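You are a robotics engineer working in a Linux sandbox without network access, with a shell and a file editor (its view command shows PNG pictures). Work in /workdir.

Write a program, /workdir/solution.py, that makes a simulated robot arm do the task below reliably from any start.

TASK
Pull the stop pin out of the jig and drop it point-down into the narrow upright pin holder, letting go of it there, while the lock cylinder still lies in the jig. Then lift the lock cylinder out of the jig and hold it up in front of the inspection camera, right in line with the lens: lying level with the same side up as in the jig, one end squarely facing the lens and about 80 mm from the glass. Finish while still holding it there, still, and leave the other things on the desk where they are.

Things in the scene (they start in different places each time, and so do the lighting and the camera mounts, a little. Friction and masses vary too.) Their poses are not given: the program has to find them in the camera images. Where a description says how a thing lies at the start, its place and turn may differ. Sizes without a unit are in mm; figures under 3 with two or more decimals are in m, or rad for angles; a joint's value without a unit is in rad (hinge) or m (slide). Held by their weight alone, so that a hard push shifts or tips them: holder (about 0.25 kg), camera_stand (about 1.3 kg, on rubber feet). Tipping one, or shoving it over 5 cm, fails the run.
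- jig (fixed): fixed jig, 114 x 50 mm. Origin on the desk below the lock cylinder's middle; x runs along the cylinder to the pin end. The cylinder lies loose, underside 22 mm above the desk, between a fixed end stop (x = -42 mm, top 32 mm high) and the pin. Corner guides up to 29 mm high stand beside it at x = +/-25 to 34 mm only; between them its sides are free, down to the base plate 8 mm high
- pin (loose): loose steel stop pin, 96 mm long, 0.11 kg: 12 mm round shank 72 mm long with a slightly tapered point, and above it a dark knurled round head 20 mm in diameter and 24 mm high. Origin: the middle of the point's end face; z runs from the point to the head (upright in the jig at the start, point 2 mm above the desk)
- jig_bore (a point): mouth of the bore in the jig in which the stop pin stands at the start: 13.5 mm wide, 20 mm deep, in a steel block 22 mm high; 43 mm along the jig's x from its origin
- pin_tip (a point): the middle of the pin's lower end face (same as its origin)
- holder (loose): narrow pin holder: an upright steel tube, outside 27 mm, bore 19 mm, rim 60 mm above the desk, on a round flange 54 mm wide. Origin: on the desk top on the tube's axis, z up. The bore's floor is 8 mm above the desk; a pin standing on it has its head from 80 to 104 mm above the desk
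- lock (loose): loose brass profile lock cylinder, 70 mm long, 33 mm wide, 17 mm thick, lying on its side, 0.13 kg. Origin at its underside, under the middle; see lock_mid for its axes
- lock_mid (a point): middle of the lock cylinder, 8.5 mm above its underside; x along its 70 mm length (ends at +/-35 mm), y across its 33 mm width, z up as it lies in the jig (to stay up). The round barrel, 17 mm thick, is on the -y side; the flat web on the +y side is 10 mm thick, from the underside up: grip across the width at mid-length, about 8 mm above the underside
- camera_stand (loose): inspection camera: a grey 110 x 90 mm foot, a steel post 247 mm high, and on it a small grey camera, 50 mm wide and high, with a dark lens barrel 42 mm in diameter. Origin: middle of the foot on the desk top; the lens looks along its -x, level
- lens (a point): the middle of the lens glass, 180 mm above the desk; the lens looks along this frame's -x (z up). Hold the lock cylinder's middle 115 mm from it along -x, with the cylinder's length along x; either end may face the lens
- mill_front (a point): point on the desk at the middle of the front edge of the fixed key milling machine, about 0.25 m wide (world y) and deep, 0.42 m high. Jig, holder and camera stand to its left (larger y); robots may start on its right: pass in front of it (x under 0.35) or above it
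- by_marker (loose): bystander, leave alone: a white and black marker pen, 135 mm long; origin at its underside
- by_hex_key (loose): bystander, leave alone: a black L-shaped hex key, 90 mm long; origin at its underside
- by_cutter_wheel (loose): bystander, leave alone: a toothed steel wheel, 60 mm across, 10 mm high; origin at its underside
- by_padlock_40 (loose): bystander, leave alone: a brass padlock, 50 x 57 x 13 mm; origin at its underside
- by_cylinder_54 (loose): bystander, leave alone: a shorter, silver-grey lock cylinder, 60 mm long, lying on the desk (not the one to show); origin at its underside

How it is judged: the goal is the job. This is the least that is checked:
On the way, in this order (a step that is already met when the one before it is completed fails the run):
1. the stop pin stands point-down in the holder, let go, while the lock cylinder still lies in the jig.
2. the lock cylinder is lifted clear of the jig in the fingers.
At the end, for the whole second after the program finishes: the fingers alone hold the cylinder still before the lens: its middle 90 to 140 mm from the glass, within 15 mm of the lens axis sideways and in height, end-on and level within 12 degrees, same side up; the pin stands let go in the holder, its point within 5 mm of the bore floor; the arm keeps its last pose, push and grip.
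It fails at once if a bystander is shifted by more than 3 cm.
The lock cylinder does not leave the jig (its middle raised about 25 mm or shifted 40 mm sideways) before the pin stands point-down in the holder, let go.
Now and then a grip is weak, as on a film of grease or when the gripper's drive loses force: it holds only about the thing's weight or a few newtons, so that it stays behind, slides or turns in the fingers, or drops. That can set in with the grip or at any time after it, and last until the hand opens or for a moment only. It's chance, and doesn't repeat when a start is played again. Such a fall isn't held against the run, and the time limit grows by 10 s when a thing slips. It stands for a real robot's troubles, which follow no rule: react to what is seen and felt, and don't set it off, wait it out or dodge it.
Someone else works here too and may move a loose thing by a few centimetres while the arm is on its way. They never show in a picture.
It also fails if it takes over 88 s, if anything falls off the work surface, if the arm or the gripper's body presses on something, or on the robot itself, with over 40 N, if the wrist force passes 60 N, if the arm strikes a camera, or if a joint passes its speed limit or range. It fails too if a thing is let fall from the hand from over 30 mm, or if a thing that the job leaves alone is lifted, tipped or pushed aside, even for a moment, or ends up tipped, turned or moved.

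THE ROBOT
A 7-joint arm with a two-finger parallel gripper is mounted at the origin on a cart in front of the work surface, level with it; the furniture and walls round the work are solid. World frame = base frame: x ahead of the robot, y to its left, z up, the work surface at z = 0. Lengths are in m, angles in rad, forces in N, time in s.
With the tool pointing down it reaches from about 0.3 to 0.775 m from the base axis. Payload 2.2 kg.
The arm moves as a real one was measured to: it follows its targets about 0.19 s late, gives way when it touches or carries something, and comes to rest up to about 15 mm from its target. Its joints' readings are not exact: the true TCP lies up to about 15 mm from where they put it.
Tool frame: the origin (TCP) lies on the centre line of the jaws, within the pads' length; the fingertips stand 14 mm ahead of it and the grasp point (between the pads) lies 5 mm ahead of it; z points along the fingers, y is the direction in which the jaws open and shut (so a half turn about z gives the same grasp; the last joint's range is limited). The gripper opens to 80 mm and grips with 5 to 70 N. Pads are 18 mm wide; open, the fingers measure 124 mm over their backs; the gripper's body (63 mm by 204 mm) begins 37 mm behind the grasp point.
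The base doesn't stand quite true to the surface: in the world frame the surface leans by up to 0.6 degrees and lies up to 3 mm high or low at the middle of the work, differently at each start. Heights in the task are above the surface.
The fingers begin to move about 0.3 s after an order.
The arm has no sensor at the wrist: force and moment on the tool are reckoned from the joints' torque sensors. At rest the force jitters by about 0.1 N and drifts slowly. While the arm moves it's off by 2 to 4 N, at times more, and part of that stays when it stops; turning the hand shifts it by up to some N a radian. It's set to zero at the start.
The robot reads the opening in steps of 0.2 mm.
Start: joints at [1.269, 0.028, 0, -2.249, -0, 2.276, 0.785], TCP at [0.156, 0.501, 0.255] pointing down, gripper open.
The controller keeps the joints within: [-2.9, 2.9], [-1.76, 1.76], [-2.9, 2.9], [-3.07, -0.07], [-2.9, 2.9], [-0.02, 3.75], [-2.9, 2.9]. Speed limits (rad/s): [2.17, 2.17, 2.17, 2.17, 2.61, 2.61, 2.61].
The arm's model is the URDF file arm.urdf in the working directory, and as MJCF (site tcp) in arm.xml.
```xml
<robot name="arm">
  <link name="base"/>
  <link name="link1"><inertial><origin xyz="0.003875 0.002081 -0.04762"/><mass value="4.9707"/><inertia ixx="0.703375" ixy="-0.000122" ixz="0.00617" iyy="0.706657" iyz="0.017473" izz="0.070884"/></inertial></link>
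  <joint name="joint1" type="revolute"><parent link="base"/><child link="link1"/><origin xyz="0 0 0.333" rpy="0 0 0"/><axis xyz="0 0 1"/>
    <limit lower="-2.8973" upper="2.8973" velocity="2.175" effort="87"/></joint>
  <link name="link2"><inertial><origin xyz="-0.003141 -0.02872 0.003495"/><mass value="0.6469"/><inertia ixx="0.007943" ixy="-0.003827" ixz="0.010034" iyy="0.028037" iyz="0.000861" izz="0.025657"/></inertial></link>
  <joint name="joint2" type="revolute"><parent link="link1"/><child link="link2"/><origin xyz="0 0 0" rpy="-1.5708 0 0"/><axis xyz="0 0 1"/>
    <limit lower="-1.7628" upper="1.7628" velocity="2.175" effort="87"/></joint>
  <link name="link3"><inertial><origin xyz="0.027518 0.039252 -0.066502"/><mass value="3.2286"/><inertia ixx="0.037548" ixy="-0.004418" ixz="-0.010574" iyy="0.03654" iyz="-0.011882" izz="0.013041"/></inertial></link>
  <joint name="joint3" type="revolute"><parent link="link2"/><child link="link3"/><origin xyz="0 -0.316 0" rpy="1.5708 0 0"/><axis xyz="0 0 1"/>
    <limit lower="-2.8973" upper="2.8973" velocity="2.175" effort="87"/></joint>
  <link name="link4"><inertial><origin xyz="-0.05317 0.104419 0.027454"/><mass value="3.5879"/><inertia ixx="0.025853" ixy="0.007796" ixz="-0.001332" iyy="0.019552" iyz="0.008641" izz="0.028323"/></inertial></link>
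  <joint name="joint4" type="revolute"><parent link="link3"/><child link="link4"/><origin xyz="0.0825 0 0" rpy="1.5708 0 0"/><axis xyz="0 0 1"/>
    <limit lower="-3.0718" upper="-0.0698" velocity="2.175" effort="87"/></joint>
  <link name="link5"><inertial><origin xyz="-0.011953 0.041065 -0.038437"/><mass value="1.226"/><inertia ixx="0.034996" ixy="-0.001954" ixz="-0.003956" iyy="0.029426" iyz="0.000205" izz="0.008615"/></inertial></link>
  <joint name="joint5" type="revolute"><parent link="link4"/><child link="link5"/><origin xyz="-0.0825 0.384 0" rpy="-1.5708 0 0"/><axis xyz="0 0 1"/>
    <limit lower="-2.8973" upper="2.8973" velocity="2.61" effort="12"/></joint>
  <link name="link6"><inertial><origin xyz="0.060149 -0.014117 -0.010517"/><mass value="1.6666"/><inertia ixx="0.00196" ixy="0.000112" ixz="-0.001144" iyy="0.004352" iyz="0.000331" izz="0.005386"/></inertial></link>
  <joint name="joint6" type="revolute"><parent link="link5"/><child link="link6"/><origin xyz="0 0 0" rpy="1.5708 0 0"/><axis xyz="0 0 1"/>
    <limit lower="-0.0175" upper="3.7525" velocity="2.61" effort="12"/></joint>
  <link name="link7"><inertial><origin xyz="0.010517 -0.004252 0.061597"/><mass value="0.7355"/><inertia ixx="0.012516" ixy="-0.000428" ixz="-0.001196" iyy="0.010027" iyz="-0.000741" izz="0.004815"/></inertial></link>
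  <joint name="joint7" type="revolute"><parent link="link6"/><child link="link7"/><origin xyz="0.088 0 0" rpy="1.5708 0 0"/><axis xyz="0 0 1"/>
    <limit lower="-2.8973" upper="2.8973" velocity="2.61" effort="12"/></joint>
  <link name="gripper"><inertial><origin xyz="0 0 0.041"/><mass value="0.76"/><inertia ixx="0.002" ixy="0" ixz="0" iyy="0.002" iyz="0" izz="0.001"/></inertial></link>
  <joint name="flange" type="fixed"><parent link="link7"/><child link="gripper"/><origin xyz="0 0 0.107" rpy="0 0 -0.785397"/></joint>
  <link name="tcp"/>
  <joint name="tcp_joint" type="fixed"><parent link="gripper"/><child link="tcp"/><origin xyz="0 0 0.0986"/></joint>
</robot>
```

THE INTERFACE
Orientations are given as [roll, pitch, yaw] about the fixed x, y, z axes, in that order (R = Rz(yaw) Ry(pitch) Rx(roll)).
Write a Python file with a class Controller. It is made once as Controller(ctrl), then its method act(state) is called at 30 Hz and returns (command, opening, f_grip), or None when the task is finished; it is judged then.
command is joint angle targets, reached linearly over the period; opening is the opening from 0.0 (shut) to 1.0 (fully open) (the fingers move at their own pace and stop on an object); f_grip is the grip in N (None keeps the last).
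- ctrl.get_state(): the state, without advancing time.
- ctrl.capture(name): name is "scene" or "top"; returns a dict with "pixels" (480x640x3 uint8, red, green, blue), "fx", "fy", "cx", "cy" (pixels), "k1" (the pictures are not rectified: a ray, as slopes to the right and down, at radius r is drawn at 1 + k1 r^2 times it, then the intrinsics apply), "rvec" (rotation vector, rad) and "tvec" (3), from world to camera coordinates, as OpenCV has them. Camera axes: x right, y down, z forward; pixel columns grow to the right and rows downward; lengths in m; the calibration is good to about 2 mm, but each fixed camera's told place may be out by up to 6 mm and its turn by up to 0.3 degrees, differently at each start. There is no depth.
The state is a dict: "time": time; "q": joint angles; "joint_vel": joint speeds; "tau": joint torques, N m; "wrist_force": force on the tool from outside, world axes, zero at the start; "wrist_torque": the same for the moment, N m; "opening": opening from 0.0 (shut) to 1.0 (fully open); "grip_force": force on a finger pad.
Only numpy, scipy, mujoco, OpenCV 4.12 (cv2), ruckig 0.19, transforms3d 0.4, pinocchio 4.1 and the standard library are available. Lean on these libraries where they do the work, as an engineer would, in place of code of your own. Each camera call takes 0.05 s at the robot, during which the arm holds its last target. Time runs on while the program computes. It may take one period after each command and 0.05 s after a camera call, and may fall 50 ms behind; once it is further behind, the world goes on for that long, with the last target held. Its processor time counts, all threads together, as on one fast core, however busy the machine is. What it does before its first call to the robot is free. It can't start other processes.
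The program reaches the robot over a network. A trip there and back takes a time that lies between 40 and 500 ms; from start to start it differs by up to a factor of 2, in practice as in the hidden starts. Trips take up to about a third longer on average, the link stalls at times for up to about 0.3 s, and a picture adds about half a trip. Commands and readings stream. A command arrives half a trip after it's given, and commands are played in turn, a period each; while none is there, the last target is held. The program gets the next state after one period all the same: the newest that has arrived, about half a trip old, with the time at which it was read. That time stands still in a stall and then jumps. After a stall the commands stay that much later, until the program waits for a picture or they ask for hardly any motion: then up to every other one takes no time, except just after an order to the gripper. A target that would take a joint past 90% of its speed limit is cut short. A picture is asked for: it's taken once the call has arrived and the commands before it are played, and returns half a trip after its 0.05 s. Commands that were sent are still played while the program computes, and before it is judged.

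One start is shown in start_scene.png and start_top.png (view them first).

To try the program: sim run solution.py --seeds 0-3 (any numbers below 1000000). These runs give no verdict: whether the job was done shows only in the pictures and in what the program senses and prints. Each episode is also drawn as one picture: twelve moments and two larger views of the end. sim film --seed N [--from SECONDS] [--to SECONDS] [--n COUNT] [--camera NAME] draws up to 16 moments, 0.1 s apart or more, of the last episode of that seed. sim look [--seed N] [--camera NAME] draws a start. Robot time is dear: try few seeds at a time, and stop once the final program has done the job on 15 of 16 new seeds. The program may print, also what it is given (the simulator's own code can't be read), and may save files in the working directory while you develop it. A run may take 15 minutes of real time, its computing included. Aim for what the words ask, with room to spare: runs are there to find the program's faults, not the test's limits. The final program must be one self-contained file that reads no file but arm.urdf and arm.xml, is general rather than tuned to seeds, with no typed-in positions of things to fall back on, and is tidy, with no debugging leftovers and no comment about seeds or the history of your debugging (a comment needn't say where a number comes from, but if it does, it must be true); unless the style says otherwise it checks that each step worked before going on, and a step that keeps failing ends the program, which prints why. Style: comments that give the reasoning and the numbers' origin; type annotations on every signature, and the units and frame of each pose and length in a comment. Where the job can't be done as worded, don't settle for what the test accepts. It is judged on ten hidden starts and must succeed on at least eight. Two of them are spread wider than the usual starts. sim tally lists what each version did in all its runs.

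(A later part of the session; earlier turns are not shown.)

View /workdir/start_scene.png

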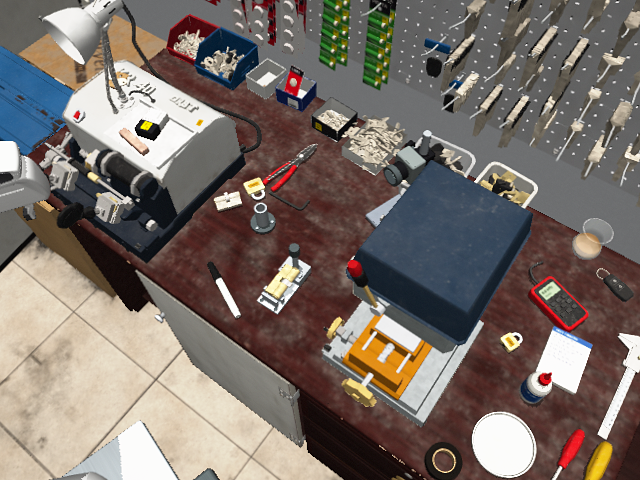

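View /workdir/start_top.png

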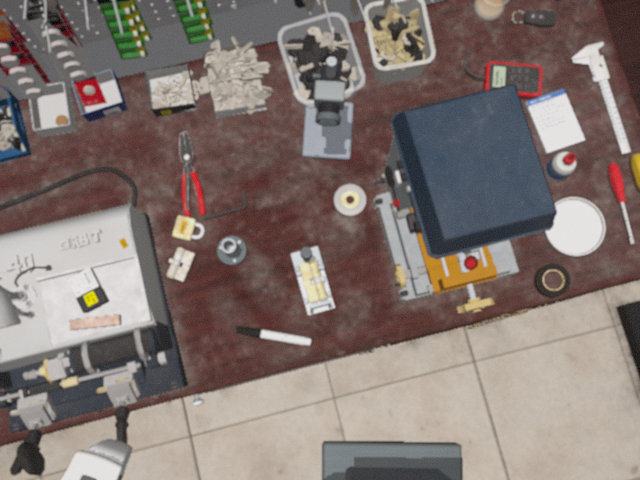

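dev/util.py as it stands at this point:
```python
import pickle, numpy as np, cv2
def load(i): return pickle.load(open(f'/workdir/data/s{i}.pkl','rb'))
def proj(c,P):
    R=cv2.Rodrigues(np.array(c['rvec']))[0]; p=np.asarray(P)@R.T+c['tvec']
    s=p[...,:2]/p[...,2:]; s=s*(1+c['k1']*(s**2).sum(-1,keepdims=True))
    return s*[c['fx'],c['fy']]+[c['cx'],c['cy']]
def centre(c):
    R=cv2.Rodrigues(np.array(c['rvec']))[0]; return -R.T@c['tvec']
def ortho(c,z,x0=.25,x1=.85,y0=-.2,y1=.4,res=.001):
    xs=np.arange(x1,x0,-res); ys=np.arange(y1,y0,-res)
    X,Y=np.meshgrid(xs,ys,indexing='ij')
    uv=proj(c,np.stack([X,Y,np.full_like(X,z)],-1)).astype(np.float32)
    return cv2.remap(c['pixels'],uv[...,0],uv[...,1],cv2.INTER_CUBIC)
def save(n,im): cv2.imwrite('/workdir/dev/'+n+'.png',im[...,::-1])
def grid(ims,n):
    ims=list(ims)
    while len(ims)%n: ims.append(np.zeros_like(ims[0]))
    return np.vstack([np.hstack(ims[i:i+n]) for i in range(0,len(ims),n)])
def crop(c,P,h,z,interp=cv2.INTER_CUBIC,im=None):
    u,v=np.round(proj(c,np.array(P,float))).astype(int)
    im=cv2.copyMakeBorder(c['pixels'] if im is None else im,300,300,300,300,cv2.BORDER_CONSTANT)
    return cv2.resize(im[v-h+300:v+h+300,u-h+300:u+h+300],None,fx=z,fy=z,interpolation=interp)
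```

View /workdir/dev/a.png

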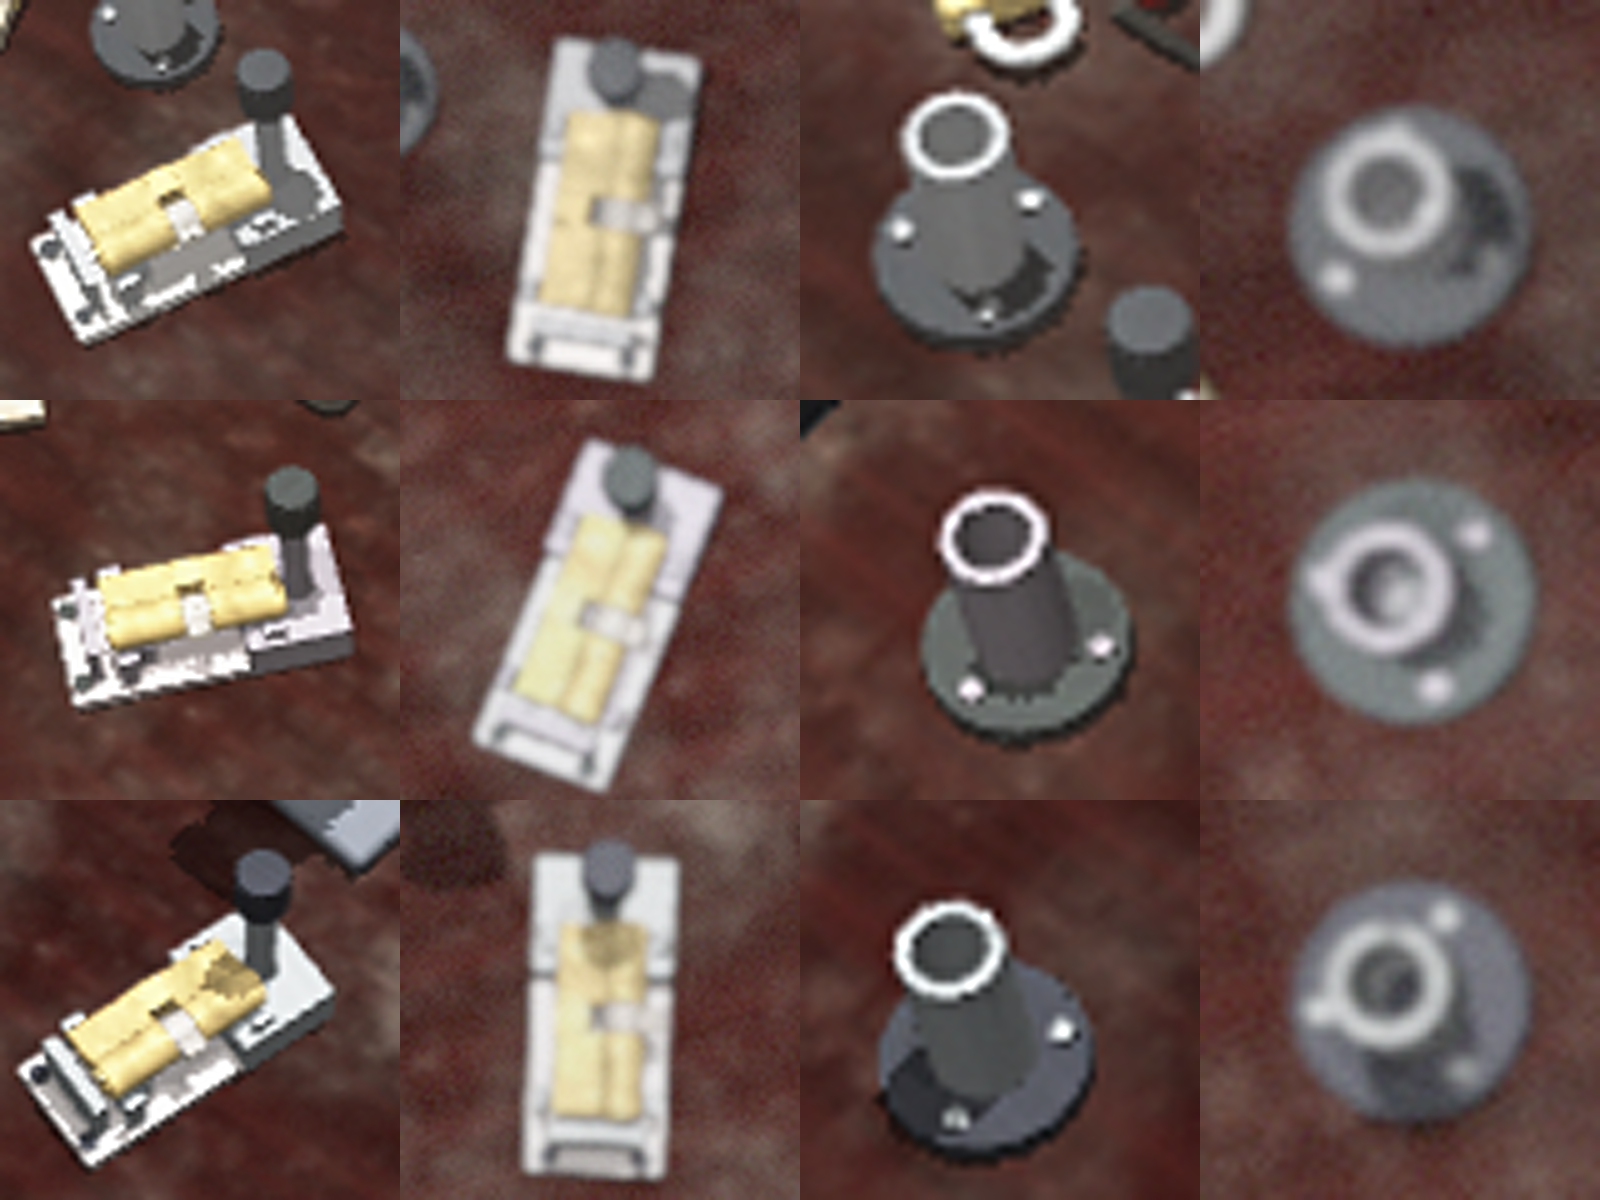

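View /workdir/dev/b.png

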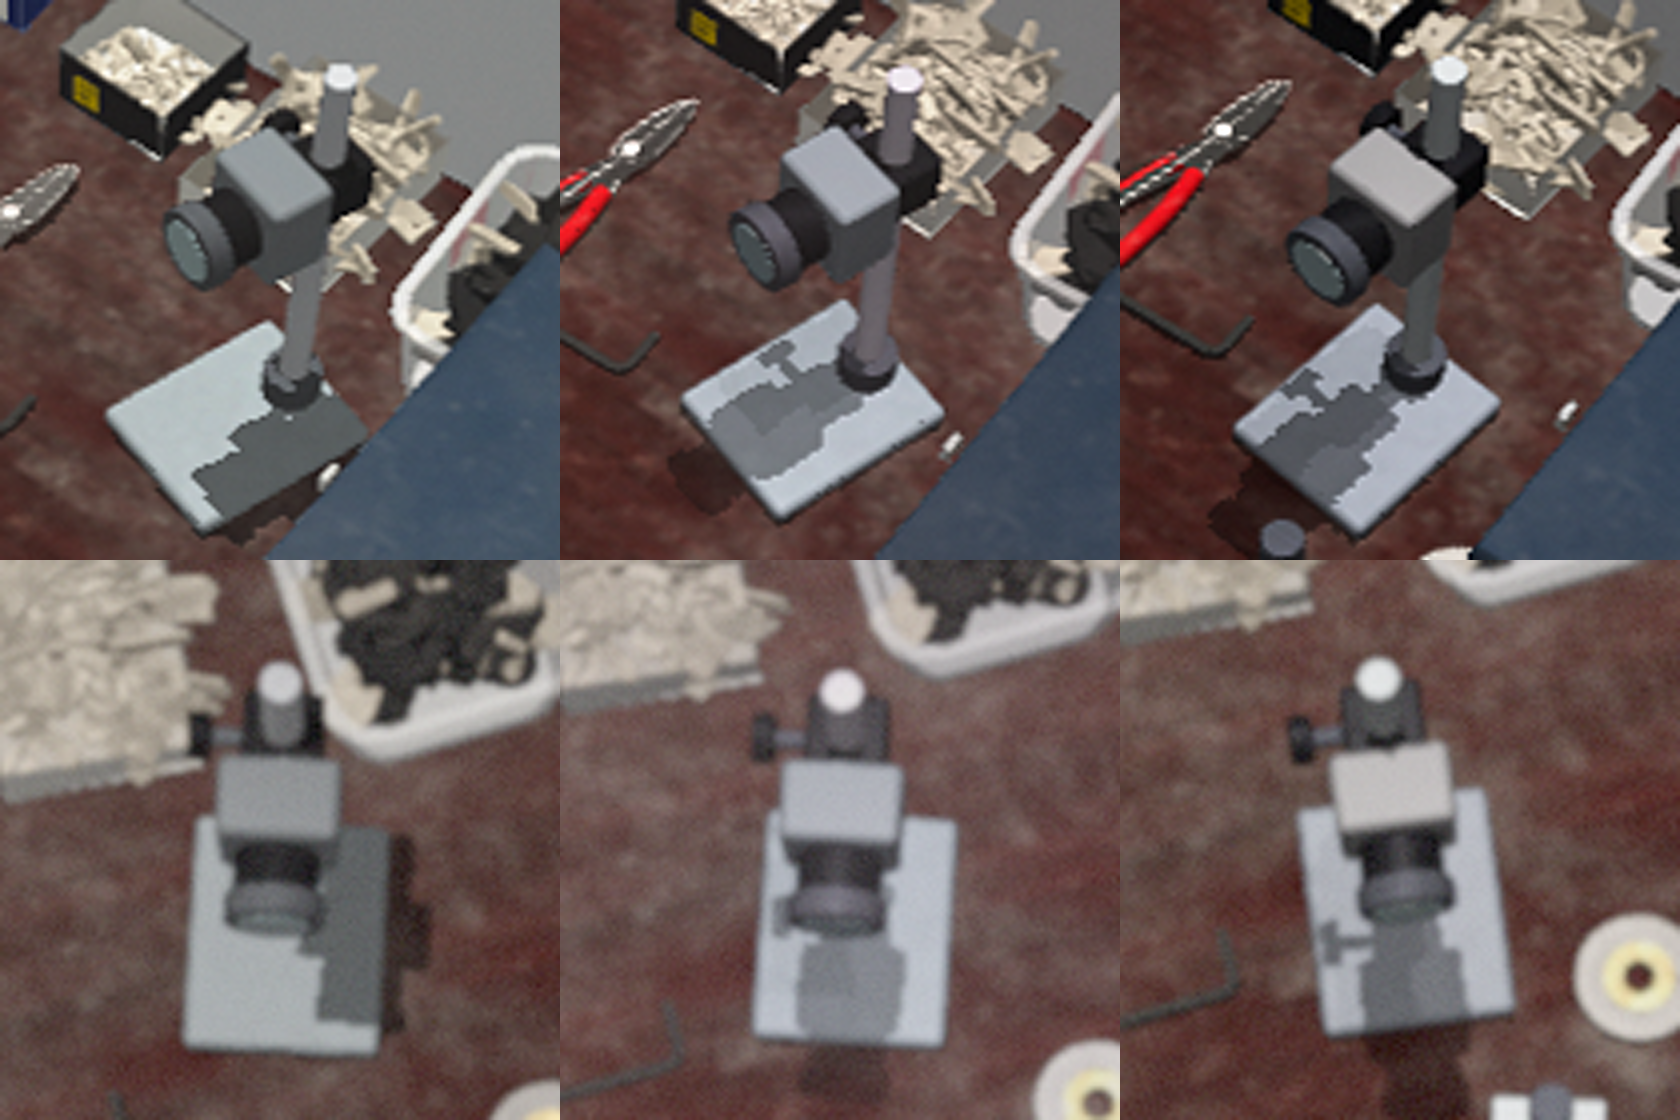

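```bash
cd /workdir; cat > dev/probe.py <<'E'
import pickle, numpy as np, mujoco
from scipy.spatial.transform import Rotation as Rot
def down(yaw,tilt=0): return Rot.from_euler('z',yaw).as_matrix()@Rot.from_euler('y',tilt).as_matrix()@np.diag([1.,-1,-1])
class Controller:
    def __init__(s, ctrl):
        s.m=mujoco.MjModel.from_xml_path('arm.xml'); s.d=mujoco.MjData(s.m)
        s.c=ctrl; s.g=s.run(); s.log=[]; s.shots=[]; s.op=1.
    def fk(s,q):
        s.d.qpos[:]=q; mujoco.mj_kinematics(s.m,s.d); return s.d.site_xpos[0].copy(), s.d.site_xmat[0].reshape(3,3).copy()
    def ik(s,p,R,q):
        q=q.copy()
        for i in range(6):
            p0,R0=s.fk(q); J=np.vstack([np.cross(s.d.xaxis,p0-s.d.xanchor).T,s.d.xaxis.T])
            e=np.r_[p-p0,Rot.from_matrix(R@R0.T).as_rotvec()]
            Ji=np.linalg.pinv(J); n=np.zeros(7); n[2]=-q[2]*.05
            q+=Ji@e+(np.eye(7)-Ji@J)@n
        return q
    def act(s, st):
        s.st=st
        try: next(s.g)
        except StopIteration:
            pickle.dump((s.log,s.shots),open('/workdir/data/probe_%d.pkl'%int(abs(s.shots[0]['top']['tvec'][0])*1e7),'wb')); return None
        s.log.append((st,s.q.copy(),s.op))
        return s.q,s.op,30
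    def move(s,p,R,T):
        p0,R0=s.fk(s.q); w=Rot.from_matrix(R@R0.T).as_rotvec(); n=int(T*30); p=np.array(p)
        for i in range(1,n+1):
            u=i/n; u=u**3*(10-15*u+6*u*u)
            s.q=s.ik(p0+(p-p0)*u,Rot.from_rotvec(w*u).as_matrix()@R0,s.q); yield
    def wait(s,T):
        for i in range(int(T*30)): yield
    def shot(s):
        d={n:s.c.capture(n) for n in('scene','top')}; d['state']=s.c.get_state(); d['cmd']=s.q.copy(); s.shots.append(d)
        print(round(d['state']['time'],2),np.round((s.fk(d['state']['q'])[0]-s.fk(s.q)[0])*1e3,1),np.round((d['state']['q']-s.q)*1e3,1),np.round(d['state']['wrist_force'],1),d['state']['opening'])
    def run(s):
        s.q=s.st['q'].copy(); s.shot()
        for p,yaw,tilt,op,T in [((.42,.3,.26),1.1,0,1,2),((.5,.27,.16),1.1,0,1,1.5),((.5,.27,.16),1.1,0,0.5,.5),((.5,.27,.16),1.1,0,0,.5),((.5,.27,.16),0,0,1,1.5),((.5,.27,.16),0.5,0,1,1),
             ((.5,.27,.16),1.1,.35,.5,1.5),((.45,.35,.2),1.1,0,.5,1.5),((.45,.2,.2),1.1,0,.5,1.5),((.5,.27,.18),0,-.6,.5,2),((.56,.26,.19),0,0,.41,1.5),((.42,.26,.19),0,0,.41,1.5)]:
            s.op=op
            yield from s.move(p,down(yaw,tilt),T); yield from s.wait(1.0); s.shot()
E
sim run dev/probe.py --seeds 0; cd dev; python -c "
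from util import *
log,S=pickle.load(open('../data/probe_2222156.pkl','rb'))
save('a',grid([crop(d['scene'],(.48,.27,.2),100,2) for d in S[1:]],4))
save('b',grid([crop(d['top'],(.52,.27,.2),130,1.5) for d in S[1:]],4))
"
```

View /workdir/dev/a.png

View /workdir/dev/b.png

```text
seed 0: ran (33.54 s, 0.06 s of it while the program computed)
  peaks (forces smoothed over 0.04 s; joint_speed as a share of its limit): {'wrist_N': 1.1, 'joint_speed': 0.87}
  printed:
    0.23 [ 0. -0. -0.] [ 0.  0. -0. -0.  0.  0. -0.] [-0.  -0.1 -0.1] 0.9993167701863354
    3.51 [-3.9 -3.1 -4.2] [ 16.9  -5.3 -17.5 -17.3   0.1   6.8  12.3] [ 1.  -0.2 -1.1] 0.9993167701863354
    6.27 [-4.7 -3.5 -2.9] [ 16.3  -3.5 -16.8 -10.8  -1.6  -7.6  15. ] [ 0.2 -0.8 -0.3] 0.9993167701863354
    8.03 [-4.8 -3.4 -2.9] [ 17.2  -3.5 -17.6 -10.8  -0.2  -7.6  14.1] [ 0.1 -0.5 -0.4] 0.5006211180124224
    9.83 [-4.8 -3.4 -2.9] [ 17.2  -3.5 -17.6 -10.8  -0.   -7.6  13.9] [ 0.1 -0.6 -0.2] 0.00577639751552795
    12.6 [-3.9 -5.  -2.9] [  3.7  -3.5  -7.1 -10.8  -6.5  -7.5  -9.9] [ 4.9 -4.8 -0.9] 0.9993167701863354
    14.87 [-4.8 -3.3 -2.9] [  6.7  -3.5  -8.1 -10.8   5.6  -7.5  12. ] [ 3.3 -2.  -0.5] 0.9993167701863354
    17.63 [-2.3 -1.1 -4.6] [ -8.4  -7.6   3.3 -25.8  13.5  34.7  11.8] [ 0.5 -0.5 -3.1] 0.5006211180124224
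    20.4 [ 3.8 -0.4 -7.1] [-16.7  27.   15.3  23.6 -24.3 -17.6  12.5] [ 0.8  0.5 -1. ] 0.5006211180124224
    23.16 [ 3.3 -1.4 -6.7] [ 13.1  28.  -14.9  21.5 -23.4 -16.2  24.4] [ 0.4  0.8 -0.4] 0.5006211180124224
    26.44 [-5.1 -2.6 -4.4] [ 13.6  -1.6 -20.5 -16.7  24.4  20.  -27.7] [ 3.7 -5.5  4.8] 0.5006211180124224
    29.22 [-2.1 -3.4 -4.8] [-19.3  -4.7  19.  -24.6 -28.   29.6  26.2] [ 5.3 -5.2 -0.6] 0.4101242236024845
    32.16 [ 3.4 -2.  -6.8] [-21.2  27.2  16.5  21.1 -21.5 -18.8  -2.2] [ 5.6 -5.2 -0.7] 0.4101242236024845
seed 0 drawn, picture: /workdir/pics/film_13_0.png
1 run
```

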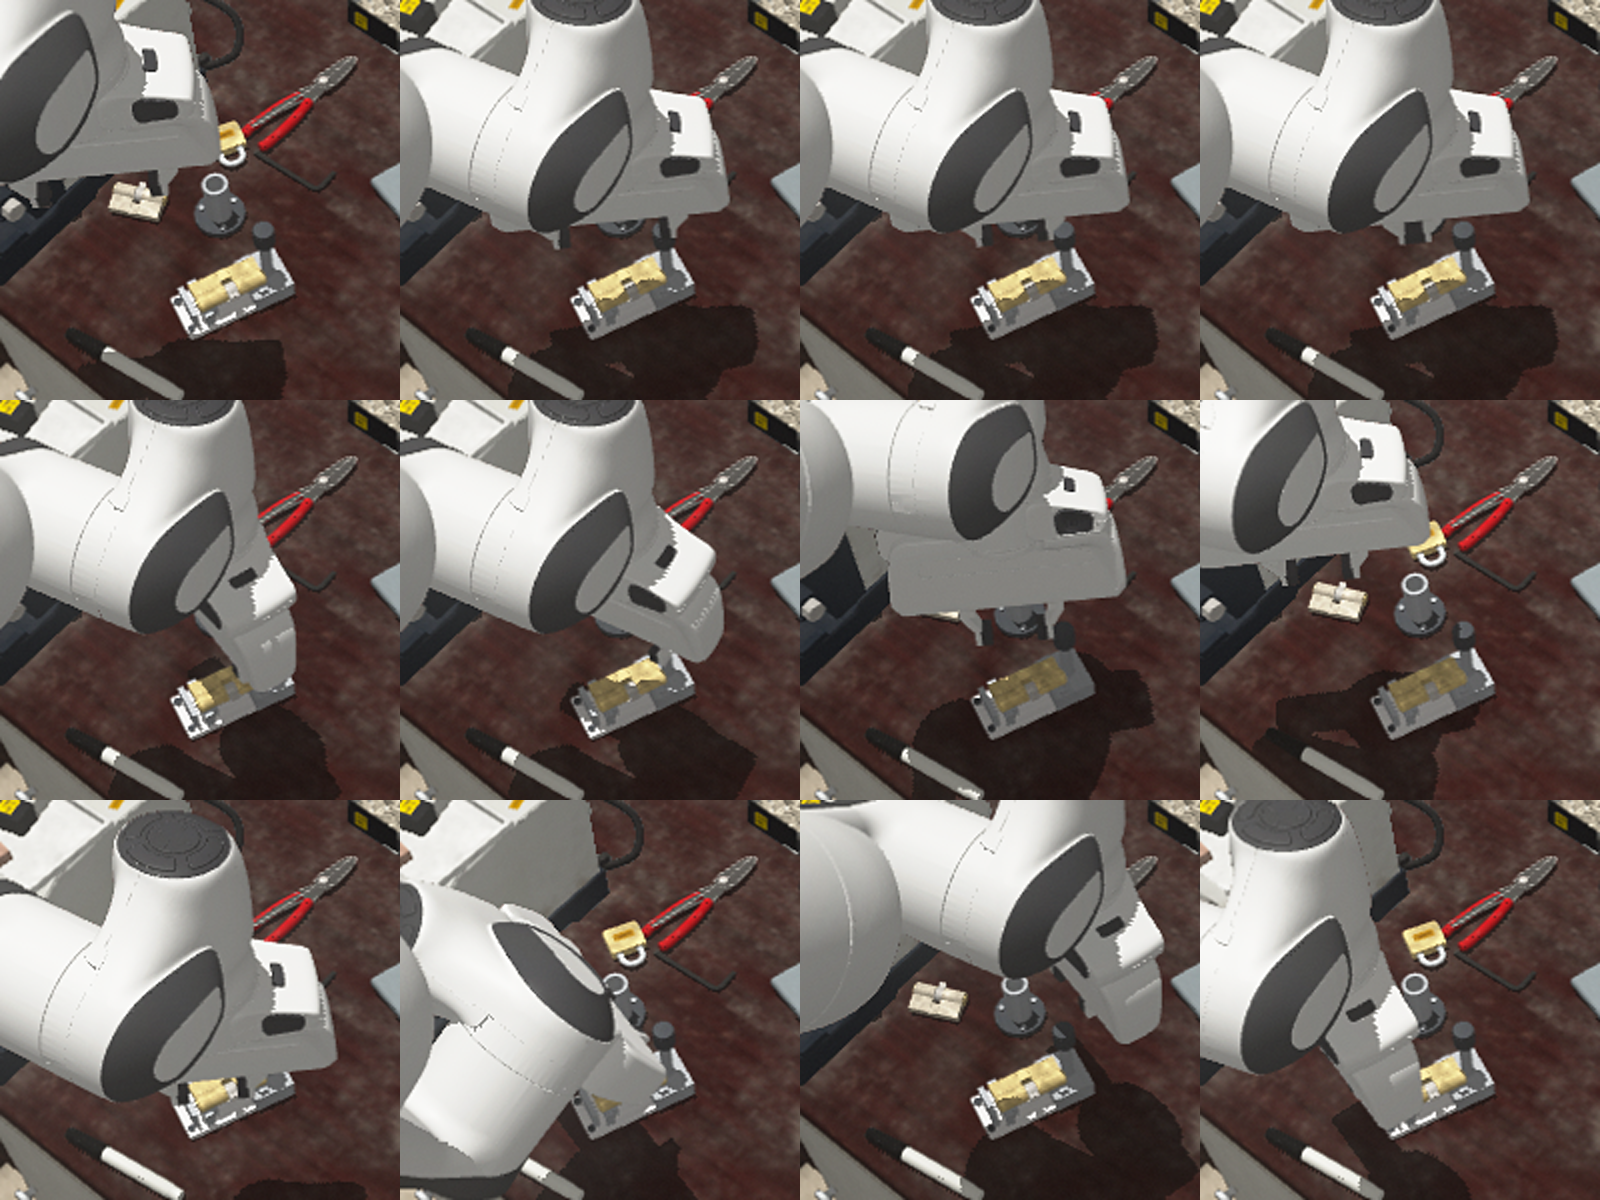

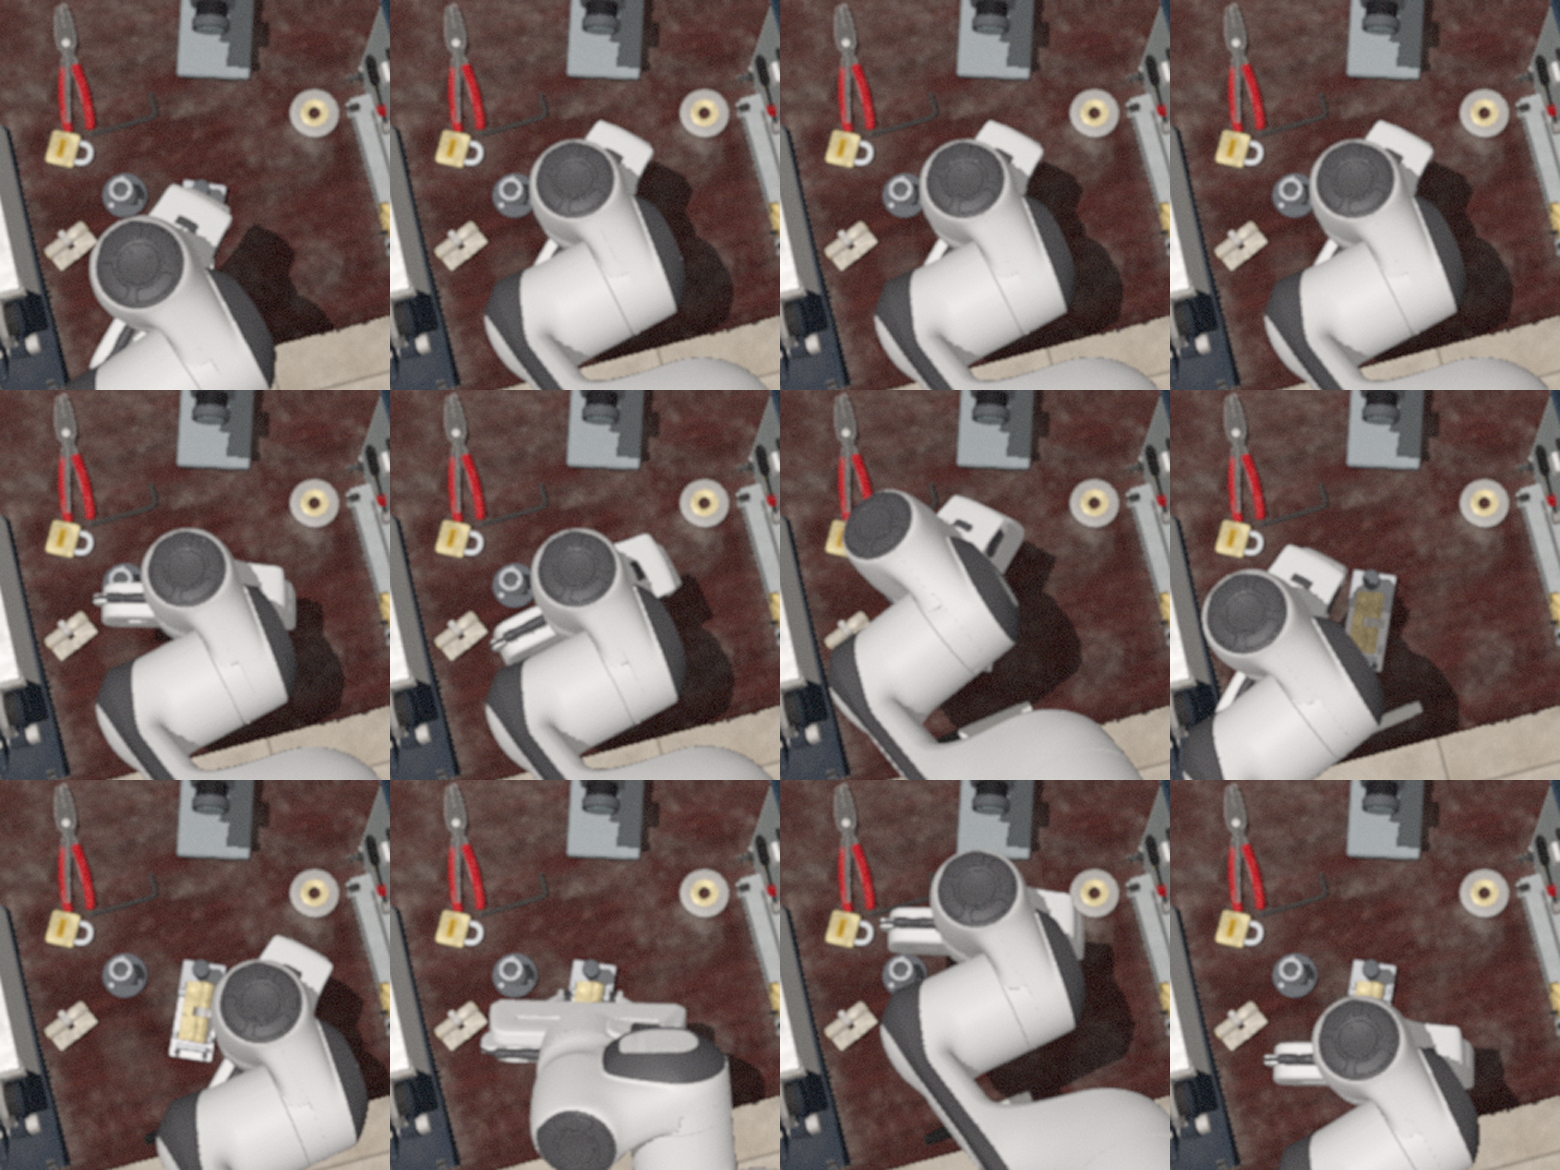

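```bash
cd /workdir/dev; python -c "import matplotlib; print(matplotlib.__version__)"; cat >> util.py <<'E'
def plot(series,w=1500,h=170,title=''):
    im=np.full((h,w,3),255,np.uint8); cols=[(220,0,0),(0,150,0),(0,0,220),(0,0,0),(200,120,0),(150,0,150),(0,150,150)]
    X=np.concatenate([s[0] for s in series]);Y=np.concatenate([s[1] for s in series])
    x0,x1,y0,y1=X.min(),X.max(),Y.min(),Y.max()+1e-9
    fx=lambda x:(x-x0)/(x1-x0)*(w-70)+60; fy=lambda y:h-12-(y-y0)/(y1-y0)*(h-24)
    def tk(a,b,n):
        s=10**np.floor(np.log10((b-a)/n)); s*=min([k for k in(1,2,5,10) if (b-a)/(s*k)<=n]); return np.arange(np.ceil(a/s)*s,b,s)
    for x in tk(x0,x1,20): cv2.line(im,(int(fx(x)),0),(int(fx(x)),h),(225,225,225)); cv2.putText(im,'%g'%x,(int(fx(x)),h-2),0,.35,(0,0,0))
    for y in tk(y0,y1,7): cv2.line(im,(60,int(fy(y))),(w,int(fy(y))),(225,225,225)); cv2.putText(im,'%.4g'%y,(2,int(fy(y))),0,.35,(0,0,0))
    for s,c in zip(series,cols): cv2.polylines(im,[np.stack([fx(np.asarray(s[0])),fy(np.asarray(s[1]))],1).astype(np.int32)],False,c,1,cv2.LINE_AA)
    cv2.putText(im,title,(70,14),0,.5,(0,0,0)); return im
E
python -c "
from util import *
log,S=pickle.load(open('../data/probe_2222156.pkl','rb'))
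t=np.array([l[0]['time'] for l in log]);q=np.array([l[0]['q'] for l in log]);c=np.array([l[1] for l in log]);v=np.array([l[0]['joint_vel'] for l in log]);F=np.array([l[0]['wrist_force'] for l in log])
cd=np.stack([np.interp(t-.25,t,c[:,j]) for j in range(7)],1)
save('a',np.vstack([plot([(t,np.clip((q-cd)[:,j]*1e3,-60,60)),(t,np.clip(v[:,j]*100,-60,60))],title='j%d'%(j+1)) for j in range(7)]+[plot([(t,F[:,j]) for j in range(3)])]))
for j in range(7):
  best=[]
  for dl in np.arange(0,.3,.01):
    e=np.interp(t-dl,t,c[:,j])-q[:,j]; m=abs(v[:,j])>.02
    A=np.stack([v[m,j],np.sign(v[m,j]),np.ones(m.sum()),np.gradient(v[:,j])[m]*30],1); x=np.linalg.lstsq(A,e[m])[0]; best.append((np.std(A@x-e[m]),dl,*x))
  print(j,np.round(min(best),4))
"
```

View /workdir/dev/a.png

View /workdir/pics/film_13_0.png

```text
0 [0.0157 0.12   0.1545 0.0169 0.0007 0.021 ]
1 [ 0.0157  0.13    0.1813  0.0276 -0.0084  0.0223]
2 [0.0158 0.27   0.2434 0.0045 0.0027 0.0217]
3 [0.0203 0.27   0.1627 0.012  0.007  0.0059]
4 [ 0.0989  0.29    0.1985  0.0186 -0.022   0.0192]
5 [ 0.0363  0.16    0.2136  0.0177 -0.0116  0.0139]
6 [ 0.1148  0.27    0.2226 -0.0269  0.0049  0.015 ]
Traceback (most recent call last):
  File "<string>", line 1, in <module>
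    import matplotlib; print(matplotlib.__version__)
    ^^^^^^^^^^^^^^^^^
ModuleNotFoundError: No module named 'matplotlib'
```

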